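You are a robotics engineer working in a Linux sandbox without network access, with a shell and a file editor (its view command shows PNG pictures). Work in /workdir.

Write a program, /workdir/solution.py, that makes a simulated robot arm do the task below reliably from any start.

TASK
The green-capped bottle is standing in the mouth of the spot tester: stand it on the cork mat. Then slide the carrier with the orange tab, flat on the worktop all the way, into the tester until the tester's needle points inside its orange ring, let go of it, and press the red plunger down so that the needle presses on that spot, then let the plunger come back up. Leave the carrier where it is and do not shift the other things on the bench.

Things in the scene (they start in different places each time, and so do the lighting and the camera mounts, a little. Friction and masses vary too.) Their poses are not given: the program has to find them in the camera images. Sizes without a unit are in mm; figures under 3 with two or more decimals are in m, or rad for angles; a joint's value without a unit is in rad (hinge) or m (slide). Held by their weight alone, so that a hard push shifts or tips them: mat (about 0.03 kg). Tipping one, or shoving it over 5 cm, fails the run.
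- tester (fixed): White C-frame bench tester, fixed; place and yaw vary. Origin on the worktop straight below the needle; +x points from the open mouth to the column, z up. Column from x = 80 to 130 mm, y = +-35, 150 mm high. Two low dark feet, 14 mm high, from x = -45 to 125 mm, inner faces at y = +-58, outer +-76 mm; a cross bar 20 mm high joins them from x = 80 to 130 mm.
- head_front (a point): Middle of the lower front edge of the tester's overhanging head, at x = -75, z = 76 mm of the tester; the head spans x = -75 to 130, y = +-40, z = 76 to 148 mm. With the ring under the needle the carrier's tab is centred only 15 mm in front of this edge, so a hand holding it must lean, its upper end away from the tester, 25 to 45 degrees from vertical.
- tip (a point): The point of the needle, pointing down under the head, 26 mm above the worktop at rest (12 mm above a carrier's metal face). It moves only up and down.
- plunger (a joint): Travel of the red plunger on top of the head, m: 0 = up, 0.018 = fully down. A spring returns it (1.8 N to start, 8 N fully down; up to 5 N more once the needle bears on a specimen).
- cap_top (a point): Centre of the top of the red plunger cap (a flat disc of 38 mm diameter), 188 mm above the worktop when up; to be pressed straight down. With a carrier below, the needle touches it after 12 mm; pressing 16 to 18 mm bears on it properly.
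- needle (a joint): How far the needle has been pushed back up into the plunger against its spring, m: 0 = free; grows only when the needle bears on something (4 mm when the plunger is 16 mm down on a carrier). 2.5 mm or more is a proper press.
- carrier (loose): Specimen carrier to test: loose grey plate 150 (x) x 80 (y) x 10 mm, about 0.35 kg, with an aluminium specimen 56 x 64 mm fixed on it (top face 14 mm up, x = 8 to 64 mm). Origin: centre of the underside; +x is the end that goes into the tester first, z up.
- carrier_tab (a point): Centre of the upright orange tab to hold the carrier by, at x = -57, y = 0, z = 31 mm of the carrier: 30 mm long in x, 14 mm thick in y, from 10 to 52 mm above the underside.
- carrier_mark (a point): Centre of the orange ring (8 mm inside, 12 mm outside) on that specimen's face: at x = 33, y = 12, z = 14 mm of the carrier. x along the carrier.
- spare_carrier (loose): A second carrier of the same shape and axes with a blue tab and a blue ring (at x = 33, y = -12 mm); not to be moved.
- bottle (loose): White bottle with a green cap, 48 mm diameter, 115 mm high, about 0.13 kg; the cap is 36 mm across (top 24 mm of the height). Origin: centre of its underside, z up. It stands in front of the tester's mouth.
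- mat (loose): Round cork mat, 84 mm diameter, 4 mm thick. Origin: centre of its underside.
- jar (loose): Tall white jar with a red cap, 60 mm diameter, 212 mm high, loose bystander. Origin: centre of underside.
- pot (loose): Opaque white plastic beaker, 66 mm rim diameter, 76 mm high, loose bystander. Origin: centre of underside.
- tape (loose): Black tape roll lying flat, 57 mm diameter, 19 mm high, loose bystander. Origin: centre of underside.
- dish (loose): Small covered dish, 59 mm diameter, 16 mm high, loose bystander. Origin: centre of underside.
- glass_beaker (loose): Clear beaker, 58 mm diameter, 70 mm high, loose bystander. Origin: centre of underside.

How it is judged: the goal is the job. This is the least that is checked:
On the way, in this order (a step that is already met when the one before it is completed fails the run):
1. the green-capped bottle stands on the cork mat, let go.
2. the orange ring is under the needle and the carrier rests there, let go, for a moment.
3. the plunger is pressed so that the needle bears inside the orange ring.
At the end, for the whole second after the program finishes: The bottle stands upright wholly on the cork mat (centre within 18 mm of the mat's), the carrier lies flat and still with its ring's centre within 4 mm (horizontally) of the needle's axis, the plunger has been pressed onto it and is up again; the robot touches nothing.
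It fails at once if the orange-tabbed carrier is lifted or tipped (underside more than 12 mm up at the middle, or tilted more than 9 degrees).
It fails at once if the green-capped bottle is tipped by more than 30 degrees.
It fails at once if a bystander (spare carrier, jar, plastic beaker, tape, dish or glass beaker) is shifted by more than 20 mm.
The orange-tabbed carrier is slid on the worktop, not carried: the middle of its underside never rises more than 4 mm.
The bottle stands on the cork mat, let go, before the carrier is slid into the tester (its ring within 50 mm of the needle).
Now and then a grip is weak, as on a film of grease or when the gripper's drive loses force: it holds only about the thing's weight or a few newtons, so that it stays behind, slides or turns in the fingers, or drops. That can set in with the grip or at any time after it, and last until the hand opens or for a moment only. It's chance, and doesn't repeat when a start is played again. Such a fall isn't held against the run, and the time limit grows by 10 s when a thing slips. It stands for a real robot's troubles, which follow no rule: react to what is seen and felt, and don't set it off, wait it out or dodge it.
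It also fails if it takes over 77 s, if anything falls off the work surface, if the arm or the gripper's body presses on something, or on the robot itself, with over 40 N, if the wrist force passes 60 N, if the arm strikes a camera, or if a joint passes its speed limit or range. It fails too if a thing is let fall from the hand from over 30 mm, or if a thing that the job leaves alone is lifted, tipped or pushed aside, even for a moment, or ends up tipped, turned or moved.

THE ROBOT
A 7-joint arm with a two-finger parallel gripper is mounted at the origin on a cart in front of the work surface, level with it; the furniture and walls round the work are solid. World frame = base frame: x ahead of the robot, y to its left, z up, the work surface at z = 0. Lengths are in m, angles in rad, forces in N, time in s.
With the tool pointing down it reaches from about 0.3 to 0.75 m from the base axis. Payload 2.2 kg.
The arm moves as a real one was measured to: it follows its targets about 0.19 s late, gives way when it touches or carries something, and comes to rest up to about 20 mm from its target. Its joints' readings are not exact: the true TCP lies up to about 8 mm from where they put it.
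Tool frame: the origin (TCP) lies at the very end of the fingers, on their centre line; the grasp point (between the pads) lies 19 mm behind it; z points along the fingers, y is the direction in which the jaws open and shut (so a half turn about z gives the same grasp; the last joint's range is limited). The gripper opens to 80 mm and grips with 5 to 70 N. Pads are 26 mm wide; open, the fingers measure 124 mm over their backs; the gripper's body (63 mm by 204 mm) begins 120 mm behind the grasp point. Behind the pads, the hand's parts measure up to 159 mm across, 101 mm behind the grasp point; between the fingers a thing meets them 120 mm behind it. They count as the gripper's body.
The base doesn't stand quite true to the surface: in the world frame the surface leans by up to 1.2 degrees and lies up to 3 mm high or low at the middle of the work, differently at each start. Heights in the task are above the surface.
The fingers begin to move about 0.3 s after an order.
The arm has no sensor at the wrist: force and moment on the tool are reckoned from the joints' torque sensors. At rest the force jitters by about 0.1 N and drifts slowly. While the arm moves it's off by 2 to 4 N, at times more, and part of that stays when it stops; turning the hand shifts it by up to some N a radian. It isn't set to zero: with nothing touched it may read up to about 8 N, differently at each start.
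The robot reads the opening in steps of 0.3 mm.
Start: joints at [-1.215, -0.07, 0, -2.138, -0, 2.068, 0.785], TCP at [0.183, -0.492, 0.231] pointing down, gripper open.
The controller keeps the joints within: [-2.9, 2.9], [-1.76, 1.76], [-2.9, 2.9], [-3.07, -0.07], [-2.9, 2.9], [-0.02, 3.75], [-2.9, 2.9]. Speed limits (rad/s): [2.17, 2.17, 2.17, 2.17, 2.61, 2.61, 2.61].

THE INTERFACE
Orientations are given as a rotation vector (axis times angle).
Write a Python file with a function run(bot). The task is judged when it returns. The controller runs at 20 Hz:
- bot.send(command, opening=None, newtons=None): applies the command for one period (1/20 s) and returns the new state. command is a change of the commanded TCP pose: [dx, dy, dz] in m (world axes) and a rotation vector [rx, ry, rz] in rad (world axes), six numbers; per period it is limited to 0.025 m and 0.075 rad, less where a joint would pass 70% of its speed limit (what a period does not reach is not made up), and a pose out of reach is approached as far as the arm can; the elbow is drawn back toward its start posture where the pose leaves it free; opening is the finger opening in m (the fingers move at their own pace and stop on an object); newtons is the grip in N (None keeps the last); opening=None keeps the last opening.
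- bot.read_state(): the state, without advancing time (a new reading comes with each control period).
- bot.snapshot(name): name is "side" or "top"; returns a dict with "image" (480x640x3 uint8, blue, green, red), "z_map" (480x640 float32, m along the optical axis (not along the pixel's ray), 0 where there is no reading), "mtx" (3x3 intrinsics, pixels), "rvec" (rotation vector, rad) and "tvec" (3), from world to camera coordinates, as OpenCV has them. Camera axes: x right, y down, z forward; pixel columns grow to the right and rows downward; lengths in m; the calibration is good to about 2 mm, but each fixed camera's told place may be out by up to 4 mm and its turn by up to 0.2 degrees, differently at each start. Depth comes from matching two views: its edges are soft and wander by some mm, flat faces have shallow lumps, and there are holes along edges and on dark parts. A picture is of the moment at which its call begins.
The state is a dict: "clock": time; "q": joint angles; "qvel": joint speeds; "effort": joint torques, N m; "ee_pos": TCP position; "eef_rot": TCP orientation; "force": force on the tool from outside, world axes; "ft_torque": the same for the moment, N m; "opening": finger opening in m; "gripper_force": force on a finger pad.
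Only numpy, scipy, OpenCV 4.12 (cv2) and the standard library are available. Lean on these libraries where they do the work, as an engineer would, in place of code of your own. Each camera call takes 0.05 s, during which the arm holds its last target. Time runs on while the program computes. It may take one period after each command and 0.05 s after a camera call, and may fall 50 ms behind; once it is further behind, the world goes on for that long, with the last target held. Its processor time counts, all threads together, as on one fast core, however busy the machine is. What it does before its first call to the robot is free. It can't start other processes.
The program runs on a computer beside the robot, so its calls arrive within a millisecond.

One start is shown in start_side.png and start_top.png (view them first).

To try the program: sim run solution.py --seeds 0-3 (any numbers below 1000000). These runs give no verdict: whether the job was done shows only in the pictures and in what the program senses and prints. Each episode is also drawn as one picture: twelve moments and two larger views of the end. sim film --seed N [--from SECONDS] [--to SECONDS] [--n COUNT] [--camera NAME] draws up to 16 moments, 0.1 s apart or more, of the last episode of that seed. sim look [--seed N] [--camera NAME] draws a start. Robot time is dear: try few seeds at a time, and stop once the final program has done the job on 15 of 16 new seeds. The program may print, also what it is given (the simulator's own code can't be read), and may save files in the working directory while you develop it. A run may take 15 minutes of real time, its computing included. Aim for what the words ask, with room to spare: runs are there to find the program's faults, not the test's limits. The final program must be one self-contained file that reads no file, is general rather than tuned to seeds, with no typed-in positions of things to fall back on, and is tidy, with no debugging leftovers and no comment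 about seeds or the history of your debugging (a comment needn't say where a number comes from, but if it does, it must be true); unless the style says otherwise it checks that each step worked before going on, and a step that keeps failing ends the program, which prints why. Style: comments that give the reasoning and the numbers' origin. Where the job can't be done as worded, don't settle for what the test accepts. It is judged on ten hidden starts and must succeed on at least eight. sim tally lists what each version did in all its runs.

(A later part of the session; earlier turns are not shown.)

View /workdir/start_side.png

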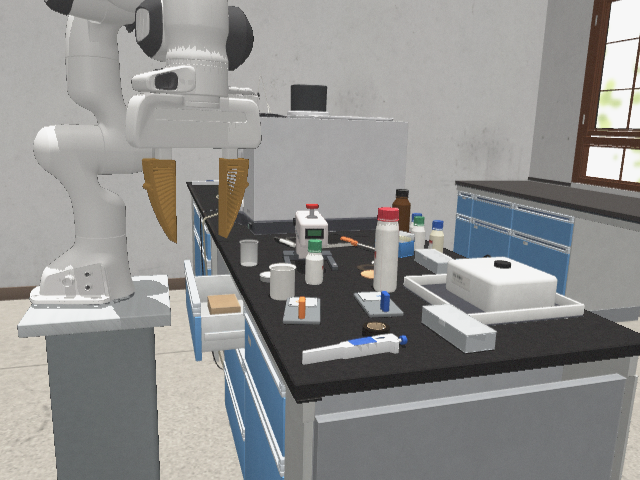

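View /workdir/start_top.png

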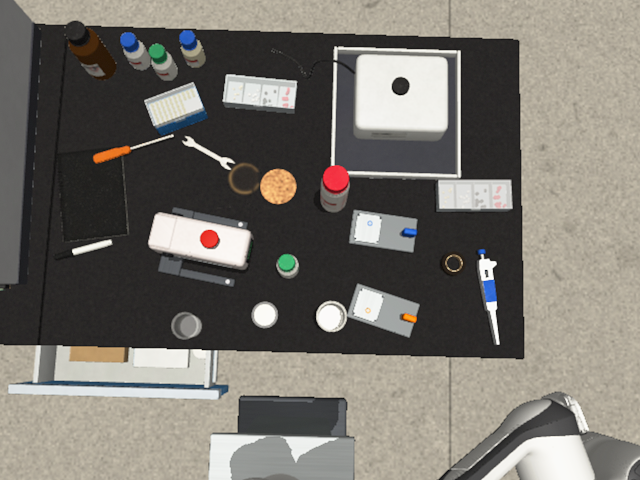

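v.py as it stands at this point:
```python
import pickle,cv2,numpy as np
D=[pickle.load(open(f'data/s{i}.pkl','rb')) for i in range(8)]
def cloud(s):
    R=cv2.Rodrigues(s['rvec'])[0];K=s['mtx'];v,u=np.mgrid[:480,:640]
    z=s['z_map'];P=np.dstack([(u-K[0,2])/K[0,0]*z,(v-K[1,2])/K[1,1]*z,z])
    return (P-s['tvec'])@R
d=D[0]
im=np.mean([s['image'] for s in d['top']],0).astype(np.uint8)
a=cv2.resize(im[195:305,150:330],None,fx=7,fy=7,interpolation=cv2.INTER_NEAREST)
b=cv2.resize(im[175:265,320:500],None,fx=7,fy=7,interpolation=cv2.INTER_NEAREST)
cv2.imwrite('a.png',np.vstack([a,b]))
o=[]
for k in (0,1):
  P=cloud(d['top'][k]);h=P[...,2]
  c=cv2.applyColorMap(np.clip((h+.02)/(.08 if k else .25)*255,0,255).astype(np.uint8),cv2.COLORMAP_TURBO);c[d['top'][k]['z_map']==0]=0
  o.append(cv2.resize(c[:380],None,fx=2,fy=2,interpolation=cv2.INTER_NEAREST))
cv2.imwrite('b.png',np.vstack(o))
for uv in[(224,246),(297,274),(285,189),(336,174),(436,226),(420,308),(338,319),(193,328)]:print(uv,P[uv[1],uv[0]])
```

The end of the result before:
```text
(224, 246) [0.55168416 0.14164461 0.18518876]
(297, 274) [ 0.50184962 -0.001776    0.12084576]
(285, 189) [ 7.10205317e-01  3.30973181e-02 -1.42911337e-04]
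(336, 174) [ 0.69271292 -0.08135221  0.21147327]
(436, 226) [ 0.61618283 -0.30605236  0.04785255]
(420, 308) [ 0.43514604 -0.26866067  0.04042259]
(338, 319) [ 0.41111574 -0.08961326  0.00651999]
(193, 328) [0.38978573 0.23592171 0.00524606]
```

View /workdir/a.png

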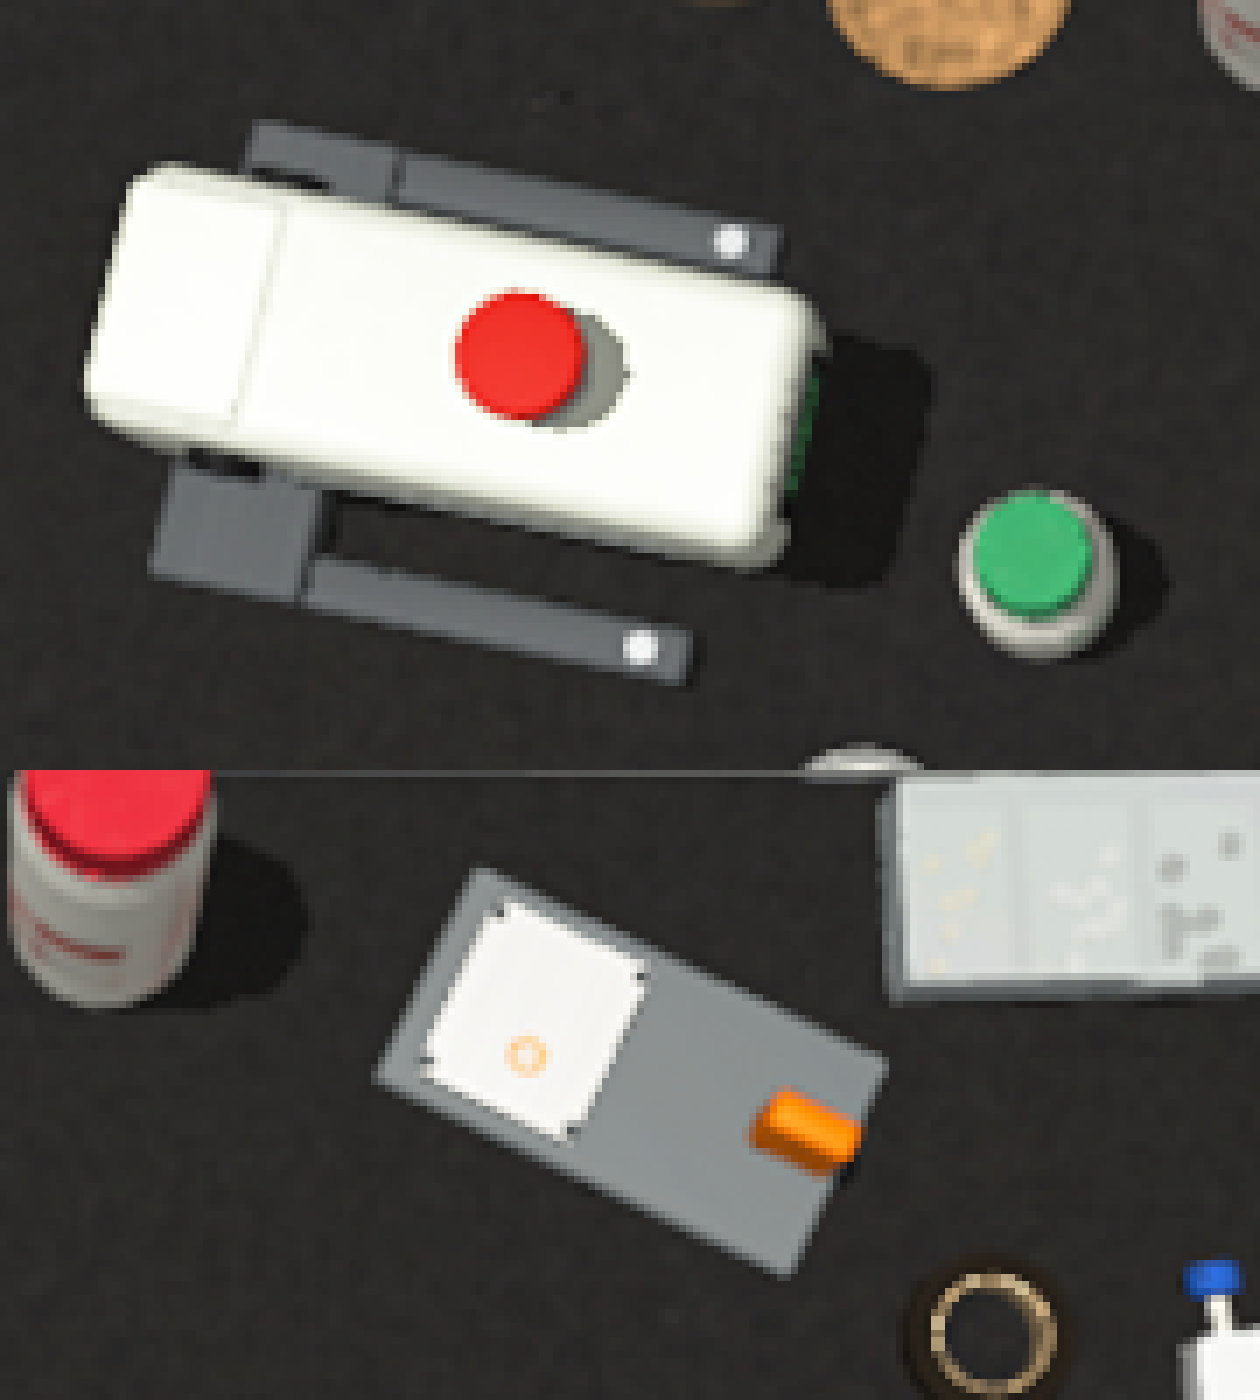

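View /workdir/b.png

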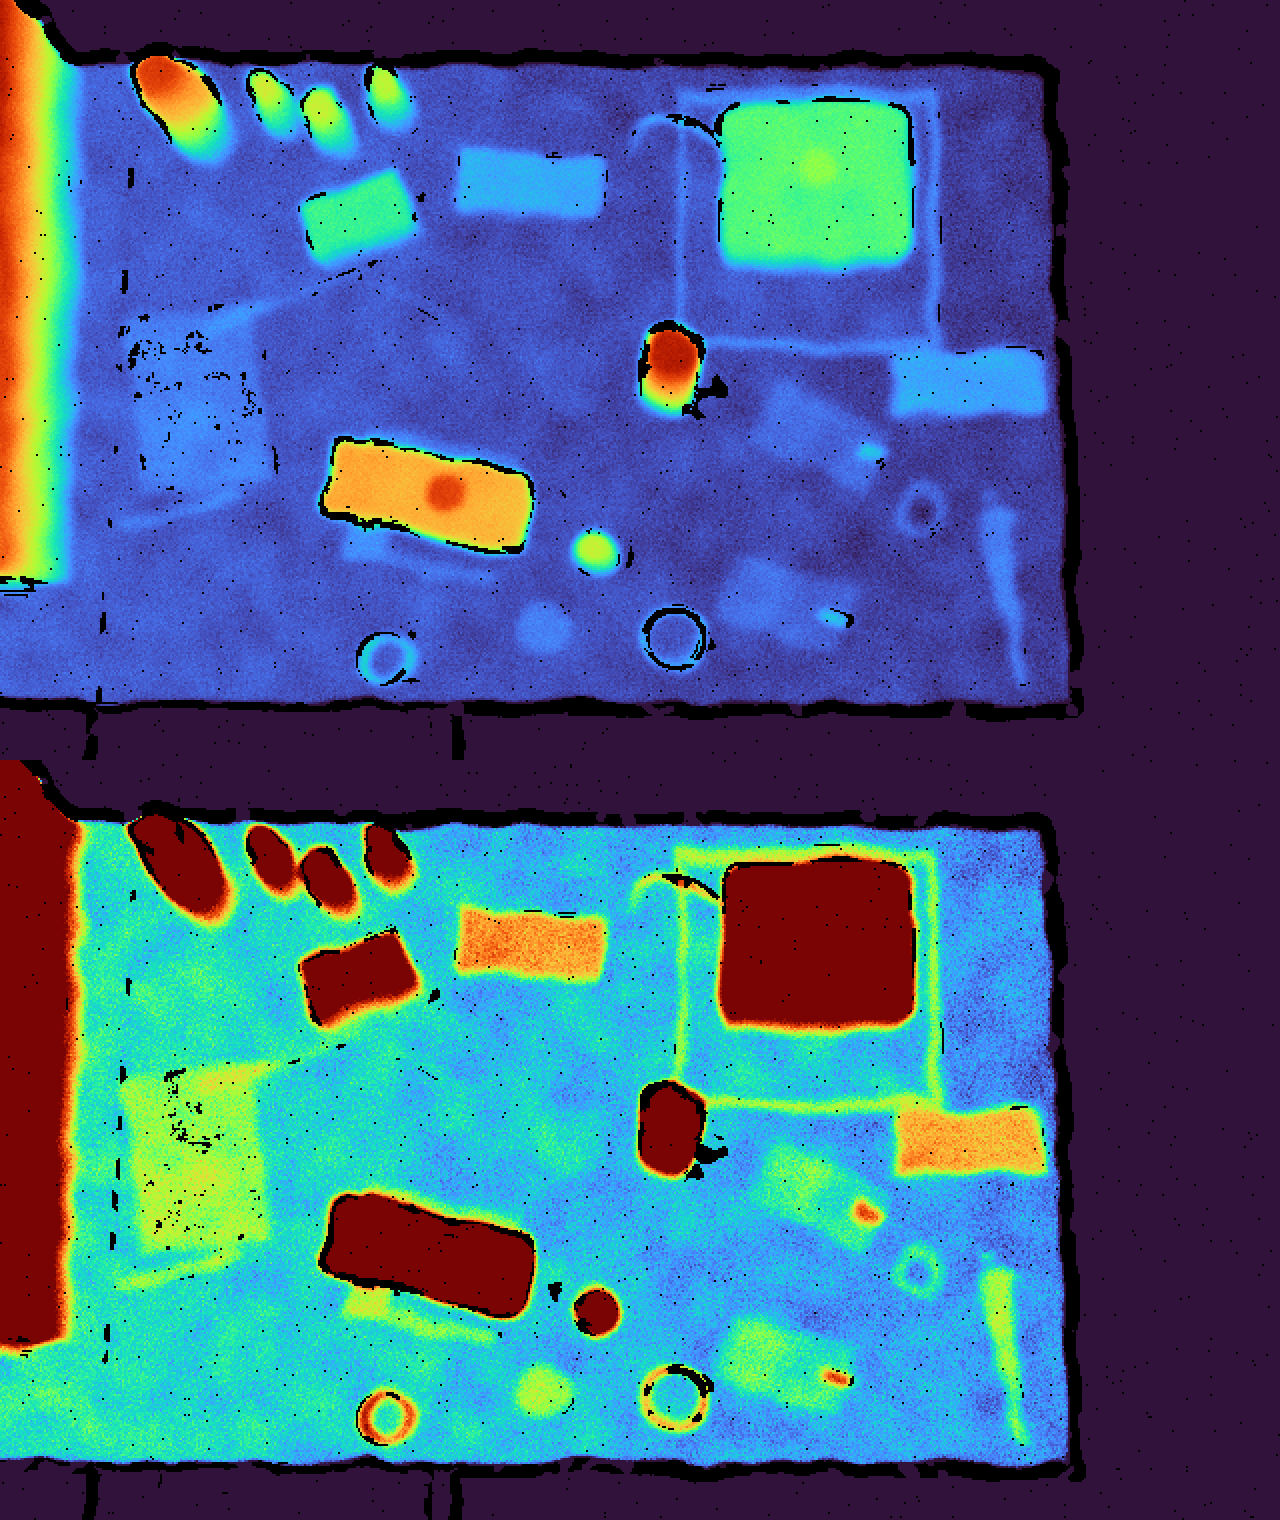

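```bash
cd /workdir; cat > exp.py <<'E'
import numpy as np, pickle
from scipy.spatial.transform import Rotation as Ro
def hand(psi,lean):
    return Ro.from_euler('z',psi)*Ro.from_euler('y',lean)*Ro.from_euler('x',np.pi)
def run(bot):
    s=bot.read_state(); p=s['ee_pos'].copy(); R=Ro.from_rotvec(s['eef_rot']); L=[];S=[]
    h=int(bot.snapshot('top')['tvec'][1]*1e4)
    def snap(): S.append((bot.read_state(),bot.snapshot('top'),bot.snapshot('side')))
    def go(p1,R1,T,hold=20,op=None):
        nonlocal p,R
        p0,R0=p.copy(),R;w=(R1*R0.inv()).as_rotvec();n=int(T*20)
        for i in range(n+hold):
            t=min(1,(i+1)/n);t=t*t*(3-2*t)
            pn=p0+(np.array(p1)-p0)*t;Rn=Ro.from_rotvec(w*t)*R0
            s=bot.send(np.r_[pn-p,(Rn*R.inv()).as_rotvec()],op);p,R=pn,Rn
            L.append(np.r_[s['clock'],p,s['ee_pos'],(Ro.from_rotvec(s['eef_rot'])*R.inv()).as_rotvec(),s['force'],s['opening'],s['gripper_force'],s['q']])
    snap()
    go([.3,-.42,.3],hand(-1.3,0),1,0)
    go([.54,-.05,.28],hand(-1.57,0),2);snap()
    go([.54,-.05,.16],hand(-1.57,0),1);snap()
    go([.53,-.2,.16],hand(-1.57,.6),1.5);snap()
    go([.53,-.2,.08],hand(-1.57,.6),1);snap()
    go([.53,-.2,.08],hand(-1.57,.6),.1,op=0.014);snap()
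    go([.53,-.09,.08],hand(-1.57,.6),2);snap()
    go([.53,-.11,.08],hand(-1.57,.6),2)
    go([.51,-.11,.08],hand(-1.57,.6),2)
    go([.53,-.11,.08],hand(-1.57,.6),2)
    go([.53,-.11,.10],hand(-1.57,.6),2)
    go([.53,-.11,.08],hand(-1.57,.6),2,op=0);snap()
    pickle.dump((np.array(L),S),open(f'data/e{h}.pkl','wb'))
E
sim run exp.py --seeds 0; ls data pics; python3 -c "import matplotlib"
```

```text
seed 0: ran (31.75 s)
  peaks (forces smoothed over 0.04 s; joint_speed as a share of its limit): {'wrist_N': 1.23, 'joint_speed': 0.32}
seed 0 drawn, picture: /workdir/pics/film_9_0.png
1 run
data:
e5696.pkl
s0.pkl
s1.pkl
s2.pkl
s3.pkl
s4.pkl
s5.pkl
s6.pkl
s7.pkl

pics:
film_9_0.png
Traceback (most recent call last):
  File "<string>", line 1, in <module>
    import matplotlib
ModuleNotFoundError: No module named 'matplotlib'
```

```bash
cd /workdir; cat > v.py <<'E'
import pickle,cv2,numpy as np
np.set_printoptions(precision=1,suppress=True,linewidth=200)
L,S=pickle.load(open('data/e5696.pkl','rb'))
for r in L[::6]:print('%5.2f'%r[0],r[1:4]*1e3,(r[4:7]-r[1:4])*1e3,r[7:10]*1e3,r[10:13],r[13:15]*[1e3,1],r[-1:])
t=[np.hstack([cv2.resize(S[i][1]['image'][150:390,190:540],None,fx=2,fy=2,interpolation=cv2.INTER_CUBIC),cv2.resize(S[i][2]['image'][90:330,190:540],None,fx=2,fy=2,interpolation=cv2.INTER_CUBIC)]) for i in (2,4,6,7)]
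cv2.imwrite('a.png',np.vstack(t))
E
python3 v.py
```

View /workdir/a.png

View /workdir/pics/film_9_0.png

```text
 0.20 [ 183.  -489.6  226.7] [-0.9 -0.5 -0.5] [0.1 0.  0.6] [ 2.2  2.6 -4.3] [80.5  0. ] [0.8]
 0.50 [ 215.3 -470.3  247. ] [-26.7 -17.3 -20.1] [ 1.6  1.3 23.5] [ 0.8  1.4 -6.1] [80.5  0. ] [0.8]
 0.80 [ 266.8 -439.7  279.2] [-32.2 -23.6 -29.2] [-0.8  6.8 38.3] [ 1.7  3.6 -5.3] [80.5  0. ] [0.9]
 1.10 [ 299.1 -420.5  299.5] [-16.1 -12.6 -15.7] [-12.3  10.3  31.9] [ 2.5  2.9 -5.2] [80.5  0. ] [1.1]
 1.40 [ 310.3 -404.1  299.1] [-10.7 -18.1  -4.6] [-14.9  10.8  26.6] [ 2.   3.  -5.3] [80.5  0. ] [1.1]
 1.70 [ 344.5 -351.4  296.3] [-22.  -46.9  -2.2] [-6.7 10.8 39.7] [ 0.7  1.5 -5.2] [80.5  0. ] [1.2]
 2.00 [ 393.2 -276.3  292.2] [-24.5 -55.8  -0.2] [-2.7 13.5 55. ] [ 2.   2.9 -6.7] [80.5  0. ] [1.4]
 2.30 [ 446.8 -193.7  287.8] [-28.6 -53.9   1.2] [-3.7 19.3 60.5] [ 2.1  3.9 -5.1] [80.5  0. ] [1.6]
 2.60 [ 495.5 -118.6  283.7] [-35.9 -44.4   1.4] [-15.   25.3  55.1] [ 3.7  2.3 -6.3] [80.5  0. ] [1.9]
 2.90 [529.7 -65.9 280.9] [-31.5 -26.1   0.7] [-7.7 16.7 38.5] [ 4.9  2.6 -5.2] [80.5  0. ] [2.1]
 3.20 [540. -50. 280.] [-15.4  -3.6  -1.7] [-0.8 16.3 17.8] [ 4.2  1.6 -5.4] [80.5  0. ] [2.2]
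 3.50 [540. -50. 280.] [-8.1  1.  -3.1] [ 2.8 16.4  9.7] [ 2.5  2.7 -4.4] [80.5  0. ] [2.2]
 3.80 [540. -50. 280.] [-7.7 -0.3 -2.5] [ 3.5 15.   8.1] [ 2.6  2.4 -5.3] [80.5  0. ] [2.2]
 4.10 [540. -50. 280.] [-7.6  0.2 -2.4] [ 3.5 14.8  8.4] [ 2.4  2.6 -5.2] [80.5  0. ] [2.2]
 4.50 [540.  -50.  261.3] [-7.7  0.3 15. ] [ 4.2 17.2  8.4] [ 2.9  2.1 -4.5] [80.5  0. ] [2.2]
 4.80 [540. -50. 211.] [-3.8 -0.1 36.2] [ 6.3 18.2  7.7] [ 3.3  2.4 -5. ] [80.5  0. ] [2.2]
 5.10 [540.  -50.  167.3] [-3.9 -0.1 24.9] [ 7.9 23.7  7.5] [ 3.2  2.  -5. ] [80.5  0. ] [2.3]
 5.40 [540. -50. 160.] [-5.1  0.2 -0.1] [ 9.1 27.5  7.3] [ 4.3  2.6 -6. ] [80.5  0. ] [2.3]
 5.70 [540. -50. 160.] [-4.3  0.2 -1.4] [ 7.8 25.5  7.7] [ 4.   1.7 -5.2] [80.5  0. ] [2.3]
 6.00 [540. -50. 160.] [-4.2 -0.1 -1.5] [ 6.4 25.5  7.6] [ 4.4  1.9 -5. ] [80.5  0. ] [2.3]
 6.40 [540.  -50.5 160. ] [-4.2  0.1 -1.6] [ 2.9 25.8  7.6] [ 4.6  2.1 -5.4] [80.5  0. ] [2.3]
 6.70 [538.6 -70.7 160. ] [-3.6 13.2 -1.7] [-73.   25.5  -2.5] [ 5.2  4.7 -5.7] [80.5  0. ] [2.3]
 7.00 [ 536.  -110.1  160. ] [-4.5 24.  -1.6] [-127.8   11.7  -11.8] [ 3.5  3.  -5.6] [80.5  0. ] [2.1]
 7.30 [ 533.  -154.3  160. ] [-9.5 22.9 -0.8] [-141.3   14.8  -16.7] [ 4.9  0.2 -3.9] [80.5  0. ] [1.8]
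 7.60 [ 530.7 -188.9  160. ] [-11.5  16.4  -1.3] [-117.1   18.1  -16.1] [ 5.9  2.4 -2.8] [80.5  0. ] [1.7]
 7.90 [ 530. -200.  160.] [-10.6  -0.6  -4.3] [-56.   19.8 -14.4] [ 5.2  1.8 -0.9] [80.5  0. ] [1.6]
 8.20 [ 530. -200.  160.] [-6.2 -4.9 -5.8] [-36.1  18.7  -7.9] [ 4.7  1.5 -0.8] [80.5  0. ] [1.6]
 8.50 [ 530. -200.  160.] [-3.7 -2.3 -4. ] [-32.   12.7  -3.5] [ 3.8  1.  -0.2] [80.5  0. ] [1.6]
 8.80 [ 530. -200.  160.] [-3.3 -2.1 -3.2] [-27.1   9.2  -4.9] [ 3.9  1.  -0.5] [80.5  0. ] [1.6]
 9.20 [ 530.  -200.   147.5] [-3.  -1.   9.1] [-21.5   7.5  -4.7] [3.6 0.3 0.4] [80.5  0. ] [1.6]
 9.50 [ 530. -200.  114.] [-3.6  0.3 25.6] [-9.5 19.4 -6.7] [ 5.3  1.3 -1.6] [80.5  0. ] [1.6]
 9.80 [ 530.  -200.    84.9] [-2.7 -0.1 18.2] [-6.7 23.2 -6.7] [ 4.9  0.5 -0.3] [80.5  0. ] [1.6]
10.10 [ 530. -200.   80.] [-2.4  0.4  1.3] [-3.  24.3 -6.7] [4.1 1.8 0.1] [80.5  0. ] [1.5]
10.40 [ 530. -200.   80.] [-1.3  0.7  1.1] [-0.2 20.4 -8.2] [4.6 1.5 0. ] [80.5  0. ] [1.5]
10.70 [ 530. -200.   80.] [-0.8  0.8  1.7] [ 1.1 17.7 -7.6] [ 4.7  1.8 -0. ] [80.5  0. ] [1.5]
11.10 [ 530. -200.   80.] [-0.7  0.6  2.1] [ 1.3 15.7 -5.4] [ 4.4  1.7 -0.4] [80.5  0. ] [1.5]
11.40 [ 530. -200.   80.] [-0.7  0.6  2.3] [ 1.3 14.7 -4.2] [ 3.8  1.8 -0.6] [78.4  0. ] [1.5]
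11.70 [ 530. -200.   80.] [-0.7  0.5  2.5] [ 1.3 13.6 -2.8] [ 4.   1.9 -0.8] [49.8  0. ] [1.5]
12.00 [ 530. -200.   80.] [-0.7  0.4  2.7] [ 1.4 12.4 -1.5] [ 4.6  1.8 -1.1] [20.  0.] [1.5]
12.40 [ 530.  -198.2   80. ] [-0.6 -1.5  3. ] [ 1.4 11.4 -0.4] [ 4.1  2.  -1.2] [14.  0.] [1.5]
12.70 [ 530.  -185.8   80. ] [ 0.3 -9.5  1.2] [2.8 9.8 3.7] [ 4.8  1.6 -0.9] [14.  0.] [1.5]
13.00 [ 530.  -165.2   80. ] [  1.6 -16.6  -3.7] [ 6.2  8.  15.2] [ 5.4  0.5 -0.3] [14.  0.] [1.6]
13.30 [ 530.  -140.9   80. ] [  0.5 -21.2  -4.7] [ 1.7 11.8 23.8] [ 3.6 -0.9 -1.5] [14.  0.] [1.6]
13.60 [ 530.  -117.3   80. ] [  0.5 -19.7  -4.4] [-1.1 13.5 27.3] [ 4.5  0.6 -0.7] [14.  0.] [1.6]
13.90 [530.  -98.9  80. ] [ -0.1 -15.9  -4.3] [-1.4 14.1 27.6] [ 3.1  2.9 -0.2] [14.  0.] [1.6]
14.20 [530.  -90.2  80. ] [-1.  -9.5 -4.1] [-2.5 14.6 27.5] [ 3.5  1.5 -0.8] [14.  0.] [1.6]
14.50 [530. -90.  80.] [-2.  -5.4 -3.8] [-3.4 14.7 26.9] [ 3.7  0.7 -0.6] [14.  0.] [1.6]
14.80 [530. -90.  80.] [-2.  -5.1 -3.7] [-2.8 14.5 25.8] [ 3.7  0.5 -1.1] [14.  0.] [1.6]
15.10 [530. -90.  80.] [-1.8 -4.7 -3.7] [-2.  14.3 25.3] [ 3.6  0.5 -0.8] [14.  0.] [1.6]
15.50 [530.  -90.3  80. ] [-1.6 -3.7 -3.6] [-1.3 14.  25.6] [ 3.2 -0.1 -1. ] [14.  0.] [1.6]
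15.80 [530.  -92.6  80. ] [-1.8 -2.2 -3.7] [-1.9 14.5 24.4] [ 3.9  0.8 -1.4] [14.  0.] [1.6]
16.10 [530.  -96.3  80. ] [-2.5 -1.1 -4.2] [-3.5 15.7 20.1] [ 3.7  2.3 -1.1] [14.  0.] [1.6]
16.40 [ 530.  -100.7   80. ] [-3.4 -0.  -4.7] [-5.3 17.  14.7] [ 2.8  1.8 -0.8] [14.  0.] [1.6]
16.70 [ 530. -105.   80.] [-4.3  0.8 -5.3] [-7.2 18.5  9. ] [ 3.5  2.9 -1.5] [14.  0.] [1.6]
17.00 [ 530.  -108.4   80. ] [-4.2  0.6 -5.1] [-9.7 18.   4. ] [ 4.7  1.1 -1.8] [14.  0.] [1.6]
17.30 [ 530. -110.   80.] [-3.7 -0.3 -4.7] [-11.8  16.8   0.6] [ 4.4  1.5 -1.4] [14.  0.] [1.6]
17.60 [ 530. -110.   80.] [-3.5 -1.  -4.6] [-12.4  16.4  -0.3] [ 4.1  0.2 -2. ] [14.  0.] [1.6]
17.90 [ 530. -110.   80.] [-3.5 -1.  -4.6] [-12.4  16.4  -0.3] [ 4.   0.4 -2. ] [14.  0.] [1.6]
18.20 [ 530. -110.   80.] [-3.5 -1.  -4.6] [-12.4  16.4  -0.3] [ 4.1  0.4 -2. ] [14.  0.] [1.6]
18.50 [ 529.7 -110.    80. ] [-3.2 -1.  -4.5] [-12.4  16.4  -0.4] [ 4.1  0.2 -1.9] [14.  0.] [1.6]
18.80 [ 527.4 -110.    80. ] [-1.  -1.4 -4.6] [-12.6  16.5  -0.9] [ 3.9  0.6 -2.2] [14.  0.] [1.6]
19.10 [ 523.7 -110.    80. ] [ 2.4 -2.2 -4.8] [-13.1  16.9  -2.4] [ 5.   0.1 -1.9] [14.  0.] [1.6]
19.40 [ 519.3 -110.    80. ] [ 6.2 -3.4 -5.1] [-13.6  17.6  -4. ] [ 4.4  0.3 -2.5] [14.  0.] [1.6]
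19.70 [ 515. -110.   80.] [ 6.5 -3.6 -5.9] [-13.5  20.1  -2.2] [ 5.5  1.6 -0.6] [14.  0.] [1.6]
20.00 [ 511.6 -110.    80. ] [ 5.3 -3.5 -5.6] [-14.3  22.   -0.2] [ 5.2  2.1 -0.4] [14.  0.] [1.6]
20.30 [ 510. -110.   80.] [ 3.6 -3.4 -5.4] [-14.9  23.4   1.2] [ 5.   2.1 -0.8] [14.  0.] [1.6]
20.60 [ 510. -110.   80.] [ 2.3 -3.3 -5.2] [-15.1  23.9   1.8] [ 6.   1.4 -1.1] [14.  0.] [1.6]
20.90 [ 510. -110.   80.] [ 2.2 -3.4 -5.2] [-15.2  23.9   1.7] [ 6.   1.4 -1.3] [14.  0.] [1.6]
21.20 [ 510. -110.   80.] [ 2.1 -3.6 -5.3] [-15.2  23.8   1.7] [ 5.8  1.5 -1. ] [14.  0.] [1.6]
21.50 [ 510.3 -110.    80. ] [ 1.8 -3.7 -5.3] [-15.3  23.8   1.6] [ 5.8  1.8 -1.1] [14.  0.] [1.6]
21.80 [ 512.6 -110.    80. ] [-0.5 -3.7 -5.3] [-15.3  23.8   1.6] [ 5.9  1.9 -1.1] [14.  0.] [1.6]
22.10 [ 516.3 -110.    80. ] [-4.3 -3.7 -5.3] [-15.3  23.8   1.6] [ 5.9  1.9 -1. ] [14.  0.] [1.6]
22.40 [ 520.7 -110.    80. ] [-8.4 -3.8 -5.1] [-15.5  23.3   1.7] [ 5.6  2.3 -1. ] [14.  0.] [1.6]
22.70 [ 525. -110.   80.] [-9.7 -3.9 -3.3] [-18.2  18.1   4. ] [ 5.3  1.3 -2.2] [14.  0.] [1.6]
23.00 [ 528.4 -110.    80. ] [-9.9 -3.9 -1.3] [-21.   12.6   6.6] [ 4.8  1.1 -0.8] [14.  0.] [1.6]
23.30 [ 530. -110.   80.] [-9.1 -4.  -0.5] [-22.3   9.4   8.1] [ 4.   1.6 -1.2] [14.  0.] [1.6]
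23.60 [ 530. -110.   80.] [-8.2 -4.1 -0.9] [-22.    8.8   8.3] [ 4.2  1.3 -1.3] [14.  0.] [1.6]
23.90 [ 530. -110.   80.] [-8.1 -4.2 -1. ] [-22.    8.7   8.2] [ 3.9  1.2 -1.2] [14.  0.] [1.6]
24.20 [ 530. -110.   80.] [-8.1 -4.2 -1. ] [-22.    8.8   8.2] [ 4.   1.1 -1.3] [14.  0.] [1.6]
24.50 [ 530.  -110.    80.3] [-8.1 -4.2 -1.3] [-22.    8.7   8.3] [ 3.9  1.1 -1.4] [14.  0.] [1.6]
24.80 [ 530.  -110.    82.6] [-7.6 -4.4 -3.2] [-22.4   7.8   8.2] [ 3.3  1.9 -1.1] [14.  0.] [1.6]
25.10 [ 530.  -110.    86.3] [-6.2 -5.2 -6. ] [-23.8   5.1   7.9] [ 3.4  1.4 -1.8] [14.  0.] [1.6]
25.40 [ 530.  -110.    90.7] [-4.4 -6.  -8.7] [-24.6   2.    8.3] [ 4.1  1.3 -1.8] [14.  0.] [1.6]
25.70 [ 530. -110.   95.] [ -3.1  -6.  -10.4] [-22.4   0.6  10.8] [ 3.9  0.9 -0.5] [14.  0.] [1.6]
26.00 [ 530.  -110.    98.4] [ -2.1  -5.8 -10.9] [-20.7   0.1  11.8] [4.  1.2 0.7] [14.  0.] [1.6]
26.30 [ 530. -110.  100.] [-1.8 -5.7 -9.4] [-20.5  -0.3  11.7] [ 3.9  0.8 -1.1] [14.  0.] [1.6]
26.60 [ 530. -110.  100.] [-1.8 -5.5 -8.6] [-20.5  -0.4  11.8] [ 3.3  0.1 -1. ] [14.  0.] [1.6]
26.90 [ 530. -110.  100.] [-1.8 -5.6 -8.6] [-20.5  -0.4  11.8] [ 3.2 -0.  -0.9] [14.  0.] [1.6]
27.20 [ 530. -110.  100.] [-1.8 -5.5 -8.6] [-20.4  -0.3  11.8] [ 3.3  0.  -1. ] [14.  0.] [1.6]
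27.50 [ 530.  -110.    99.7] [-1.8 -5.5 -8.3] [-20.4  -0.3  11.9] [ 3.5  0.2 -1.1] [14.  0.] [1.6]
27.80 [ 530.  -110.    97.4] [-1.8 -5.5 -6. ] [-20.4  -0.3  11.9] [ 3.4  0.1 -1. ] [3.3 0. ] [1.6]
28.10 [ 530.  -110.    93.7] [-1.8 -5.5 -2.2] [-20.4  -0.4  11.9] [ 3.4  0.1 -1. ] [0.6 0. ] [1.6]
28.40 [ 530.  -110.    89.3] [-1.9 -5.5  2. ] [-20.2  -0.1  11.8] [ 3.6  0.2 -0.7] [0.6 0. ] [1.6]
28.70 [ 530. -110.   85.] [-3.1 -4.6  3.4] [-16.7   4.7  11.9] [ 5.1  1.5 -0.7] [0.6 0. ] [1.6]
29.00 [ 530.  -110.    81.6] [-4.5 -3.6  3.2] [-12.5  10.4  12. ] [ 4.4  1.4 -0.3] [0.6 0. ] [1.6]
29.30 [ 530. -110.   80.] [-5.3 -3.   2.7] [-9.9 13.9 12. ] [ 4.5  0.8 -1. ] [0.6 0. ] [1.6]
29.60 [ 530. -110.   80.] [-5.6 -2.8  2.1] [-9.1 14.9 12. ] [ 4.3  0.8 -1. ] [0.6 0. ] [1.6]
29.90 [ 530. -110.   80.] [-5.6 -2.8  2.1] [-9.1 14.9 12. ] [ 4.3  1.  -1.1] [0.6 0. ] [1.6]
30.20 [ 530. -110.   80.] [-5.6 -2.8  2.1] [-9.1 15.  12. ] [ 4.4  1.  -1.1] [0.6 0. ] [1.6]
```

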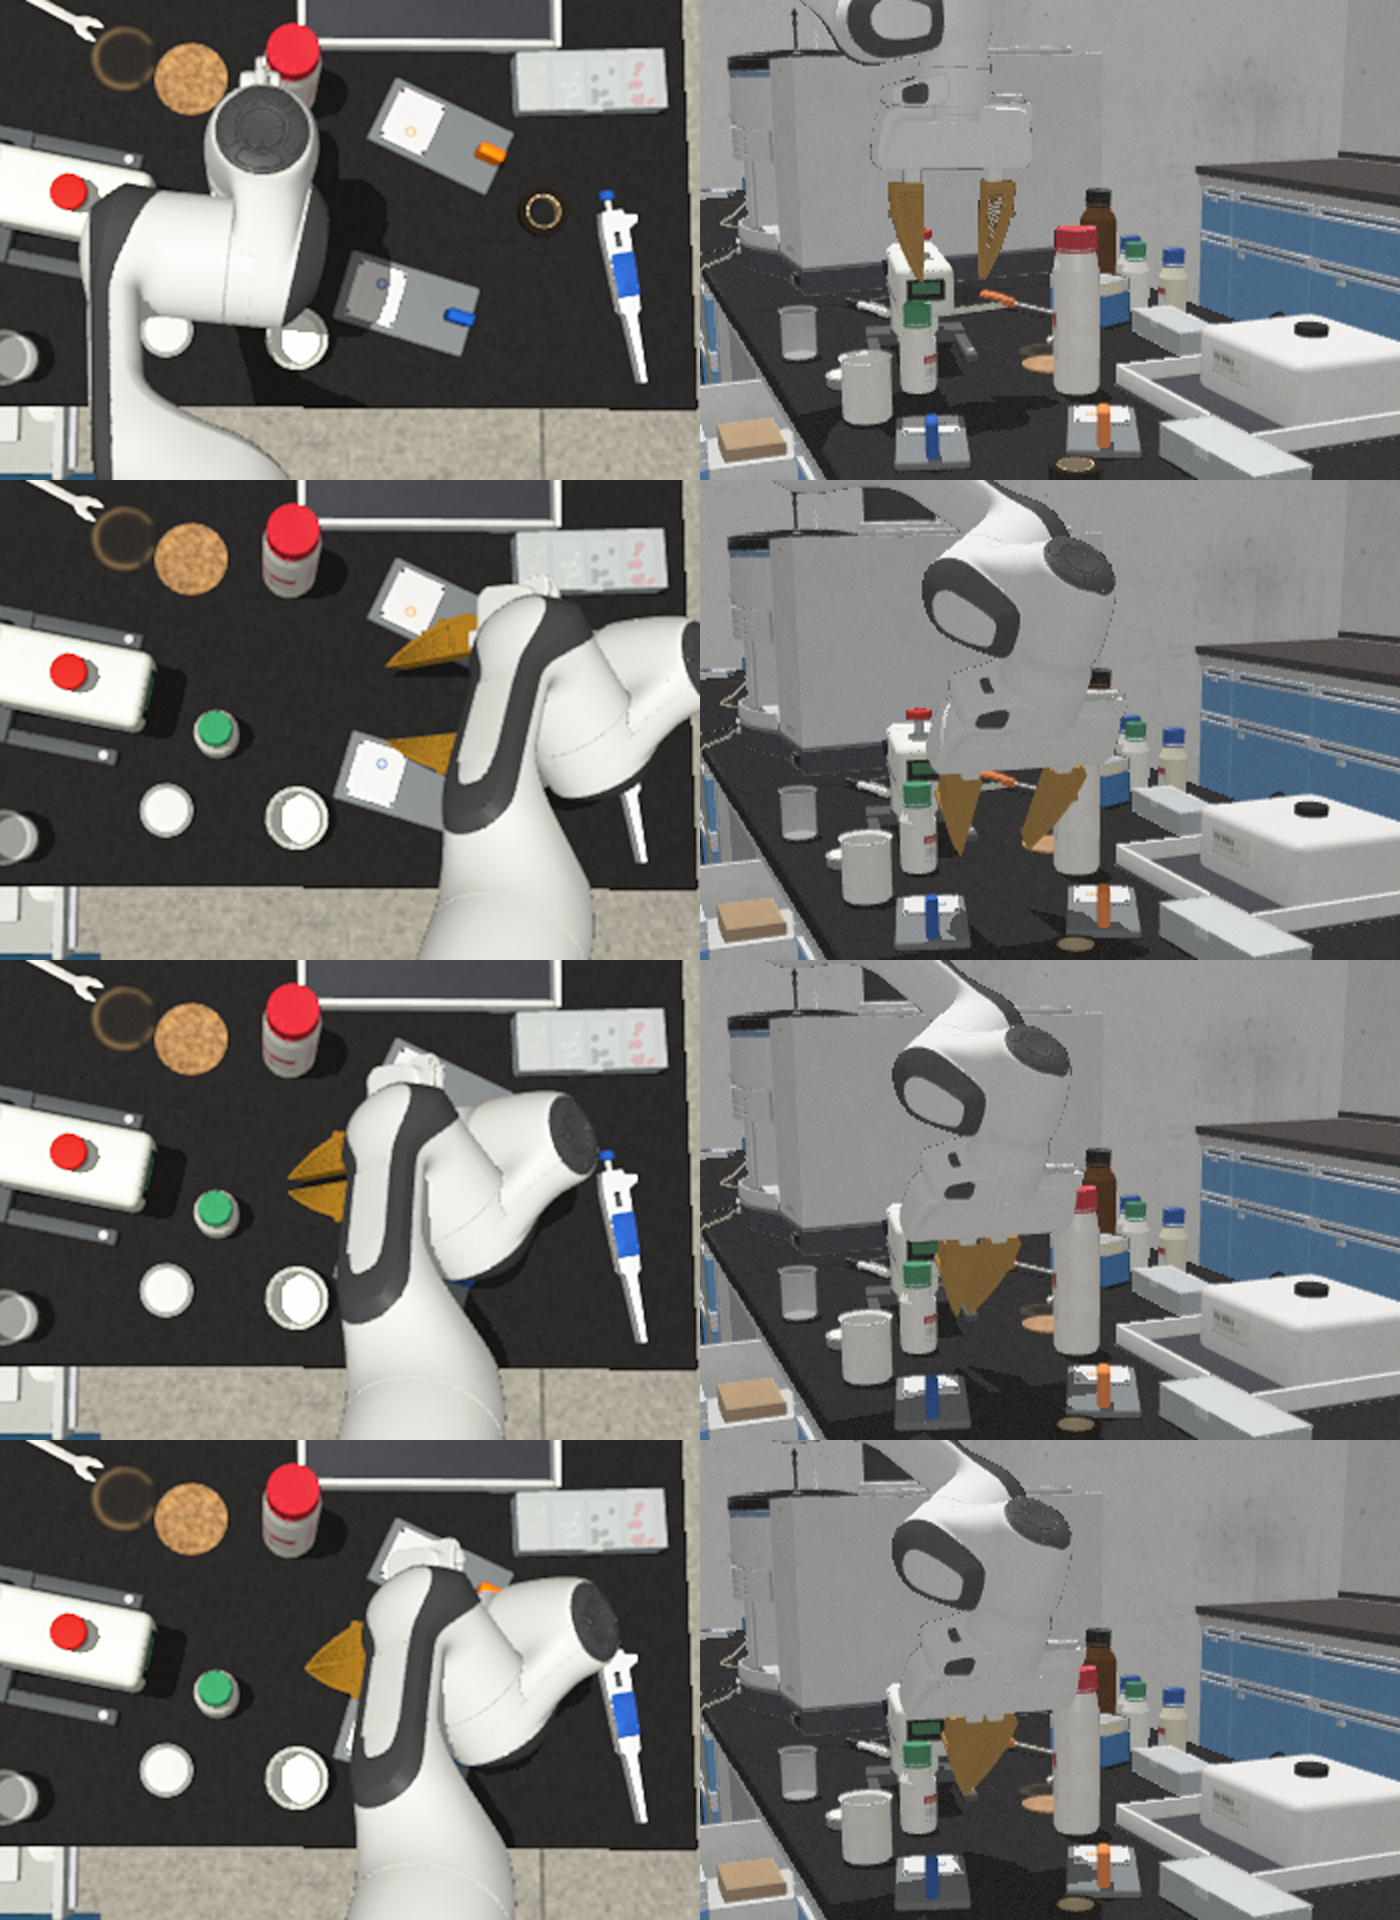

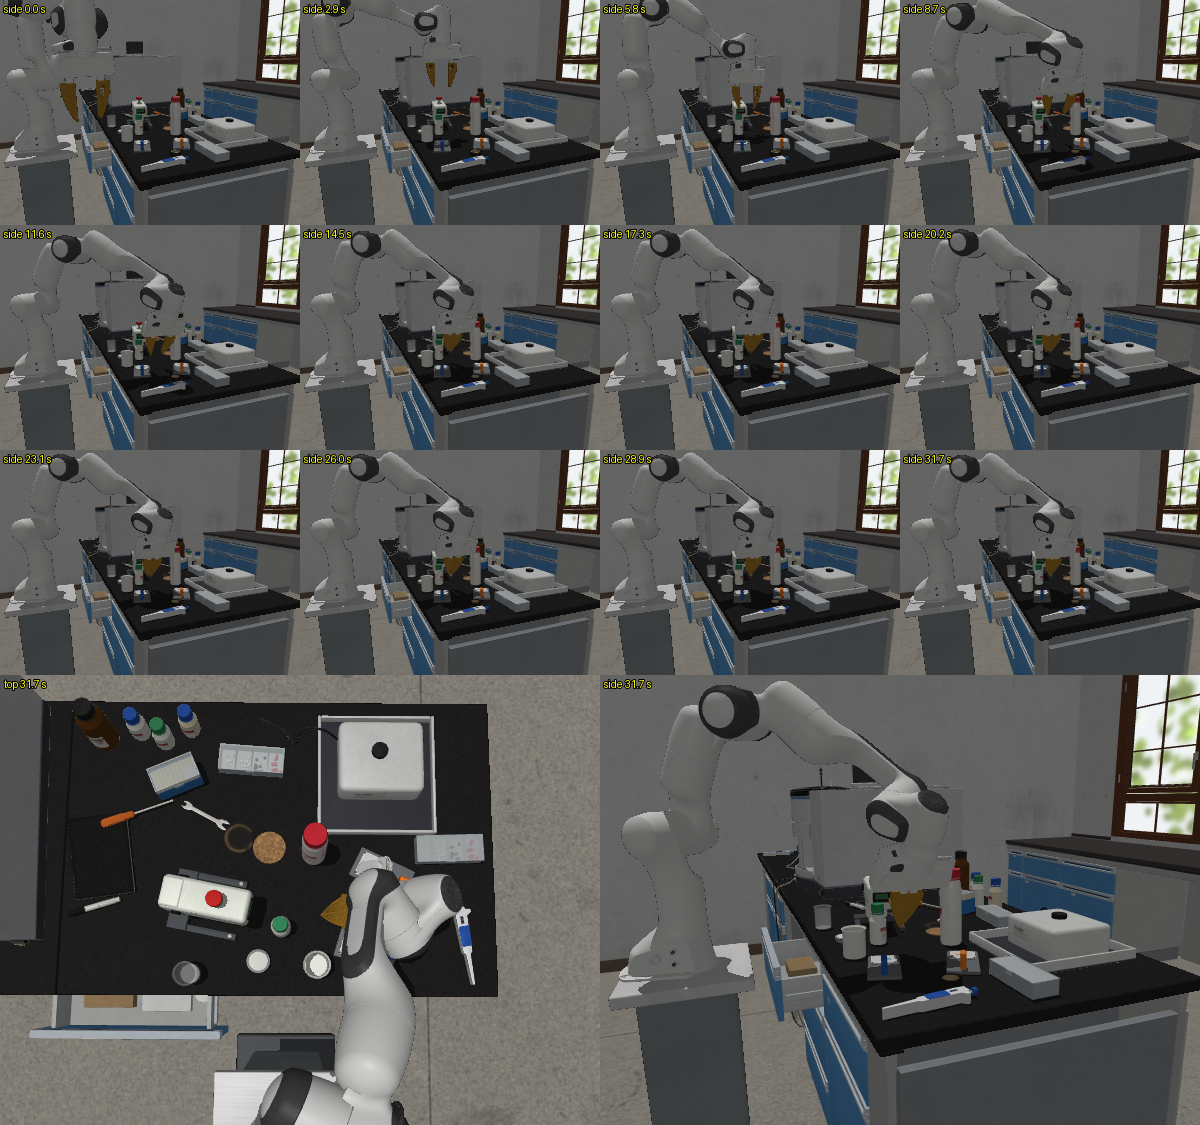

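```bash
cd /workdir; cat > v.py <<'E'
import pickle,cv2,numpy as np
np.set_printoptions(precision=3,suppress=True,linewidth=200)
L,S=pickle.load(open('data/e5696.pkl','rb'))
for ax in range(3):
  c=L[:200,1+ax];x=L[:200,4+ax];k=np.arange(6,199)
  dx=x[k]-x[k-1]
  A=np.c_[np.array([c[k-d]-x[k-1] for d in range(4)]).T,x[k-1]-x[k-2],np.tanh(dx/3e-4)]
  print(np.linalg.lstsq(A,dx,rcond=None)[0])
print(np.c_[L[:10,1:4]-L[0,4:7],L[:10,4:7]-L[0,4:7]]*1e3)
print(np.c_[L[80:108,3],L[80:108,6]].T*1e3)
a=cv2.resize(S[0][2]['image'][50:250,110:280],None,fx=4,fy=4,interpolation=cv2.INTER_CUBIC)
b=cv2.resize(S[4][1]['image'][190:290,370:470],None,fx=8,fy=8,interpolation=cv2.INTER_CUBIC)
cv2.imwrite('a.png',np.hstack([a,b]))
def st(n,im,lo,hi):
  h=cv2.cvtColor(im,cv2.COLOR_BGR2HSV).reshape(-1,3);h=h[(h[:,0]>=lo)&(h[:,0]<=hi)&(h[:,1]>80)&(h[:,2]>50)]
  if len(h):print(n,len(h),np.percentile(h,[10,50,90],axis=0).T.astype(int).tolist())
st('finger',S[4][1]['image'][200:290,380:420],5,30)
D=[pickle.load(open(f'data/s{i}.pkl','rb')) for i in range(8)]
for d in D:
  im=d['top'][0]['image'];hsv=cv2.cvtColor(im,cv2.COLOR_BGR2HSV)
  n,l,s,c=cv2.connectedComponentsWithStats(((hsv[...,1]>90)&(hsv[...,2]>90)).astype(np.uint8))
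  print([(c[i].astype(int).tolist(),int(s[i,4]),np.median(hsv[l==i],0).astype(int).tolist()) for i in range(1,n) if s[i,4]>60 and 150<c[i,1]<340 and 160<c[i,0]<460])
im=D[1]['side'][0]['image'];st('disp',im[218:227,299:313],40,95);st('cap',im[229:243,317:332],40,95)
im=D[3]['side'][0]['image'];st('disp',im[222:232,295:310],40,95);st('cap',im[237:251,308:323],40,95)
E
python3 v.py
```

View /workdir/a.png

```text
[-0.161  0.713 -0.68   0.131  0.714  0.   ]
[-0.057  0.107  0.24  -0.262  0.678 -0.   ]
[-0.045  0.014  0.423 -0.379  0.686 -0.   ]
[[ 0.859  0.519  0.544  0.     0.     0.   ]
 [ 3.305  1.972  2.076  0.007 -0.001  0.009]
 [ 7.166  4.267  4.494  0.011  0.008  0.007]
 [12.264  7.297  7.686  0.226  0.07   0.013]
 [18.423 10.957 11.543  1.069  0.4    0.014]
 [25.467 15.143 15.954  3.078  1.129  0.108]
 [33.218 19.75  20.807  6.543  2.437  0.664]
 [41.499 24.671 25.993 11.561  4.729  2.04 ]
 [50.134 29.803 31.4   17.952  7.944  4.479]
 [58.945 35.04  36.917 25.566 11.886  8.051]]
[[279.13  276.64  272.71  267.52  261.25  254.08  246.19  237.76  228.97  220.    211.03  202.24  193.81  185.92  178.75  172.48  167.29  163.36  160.87  160.    160.    160.    160.    160.
  160.    160.    160.    160.   ]
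 [277.554 277.509 277.419 277.08  276.294 274.864 272.231 268.079 262.408 255.355 247.217 238.295 228.961 219.428 209.993 200.85  192.213 184.24  177.094 170.955 165.951 162.276 159.927 158.811
  158.615 158.625 158.644 158.647]]
finger 962 [[18, 19, 20], [174, 206, 209], [99, 160, 177]]
[([336, 175], 642, [178, 199, 239]), ([245, 179], 171, [17, 107, 108]), ([285, 189], 1061, [15, 132, 195]), ([434, 226], 130, [14, 237, 227]), ([223, 245], 274, [1, 208, 242]), ([297, 273], 229, [73, 159, 182]), ([419, 308], 105, [108, 210, 193])]
[([232, 168], 165, [17, 118, 108]), ([329, 167], 656, [178, 202, 243]), ([411, 209], 92, [108, 203, 187]), ([278, 228], 226, [71, 158, 177]), ([194, 238], 283, [2, 225, 244]), ([428, 284], 114, [14, 241, 234]), ([189, 319], 1165, [16, 143, 232])]
[([238, 176], 147, [17, 114, 109]), ([274, 182], 1033, [15, 140, 220]), ([414, 218], 124, [14, 249, 227]), ([217, 246], 259, [1, 202, 237]), ([295, 265], 212, [72, 161, 176]), ([419, 289], 96, [109, 206, 192]), ([337, 306], 601, [178, 201, 242])]
[([242, 173], 175, [17, 105, 110]), ([421, 212], 116, [13, 230, 230]), ([221, 248], 269, [1, 202, 241]), ([307, 248], 220, [73, 160, 195]), ([431, 276], 81, [109, 194, 199]), ([333, 312], 605, [177, 194, 252]), ([188, 321], 1114, [14, 132, 204])]
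[([233, 187], 220, [17, 108, 119]), ([411, 226], 87, [107, 205, 236]), ([206, 251], 275, [2, 201, 247]), ([286, 263], 232, [73, 163, 217]), ([419, 298], 102, [15, 221, 233]), ([331, 329], 644, [177, 188, 247]), ([191, 337], 1173, [17, 133, 231])]
[([240, 180], 224, [16, 114, 120]), ([327, 180], 604, [177, 192, 248]), ([276, 187], 1044, [20, 125, 247]), ([408, 223], 90, [16, 221, 248]), ([205, 242], 257, [2, 206, 248]), ([291, 251], 231, [72, 160, 216]), ([410, 295], 85, [108, 195, 238])]
[([240, 170], 171, [17, 102, 120]), ([278, 178], 1027, [17, 133, 209]), ([407, 213], 110, [13, 201, 225]), ([213, 236], 259, [1, 185, 240]), ([286, 249], 221, [73, 156, 200]), ([425, 283], 85, [110, 187, 220]), ([326, 308], 606, [177, 187, 238])]
[([226, 169], 206, [17, 109, 112]), ([318, 168], 603, [177, 198, 249]), ([265, 178], 1086, [16, 130, 223]), ([412, 209], 91, [109, 207, 222]), ([189, 238], 281, [2, 199, 249]), ([273, 259], 233, [73, 164, 202]), ([413, 289], 106, [16, 228, 245])]
disp 60 [[65, 66, 67], [90, 96, 101], [95, 113, 115]]
cap 151 [[70, 71, 72], [95, 114, 119], [121, 135, 181]]
disp 65 [[66, 68, 70], [82, 86, 93], [65, 73, 76]]
cap 157 [[71, 72, 73], [97, 110, 114], [93, 100, 174]]
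```

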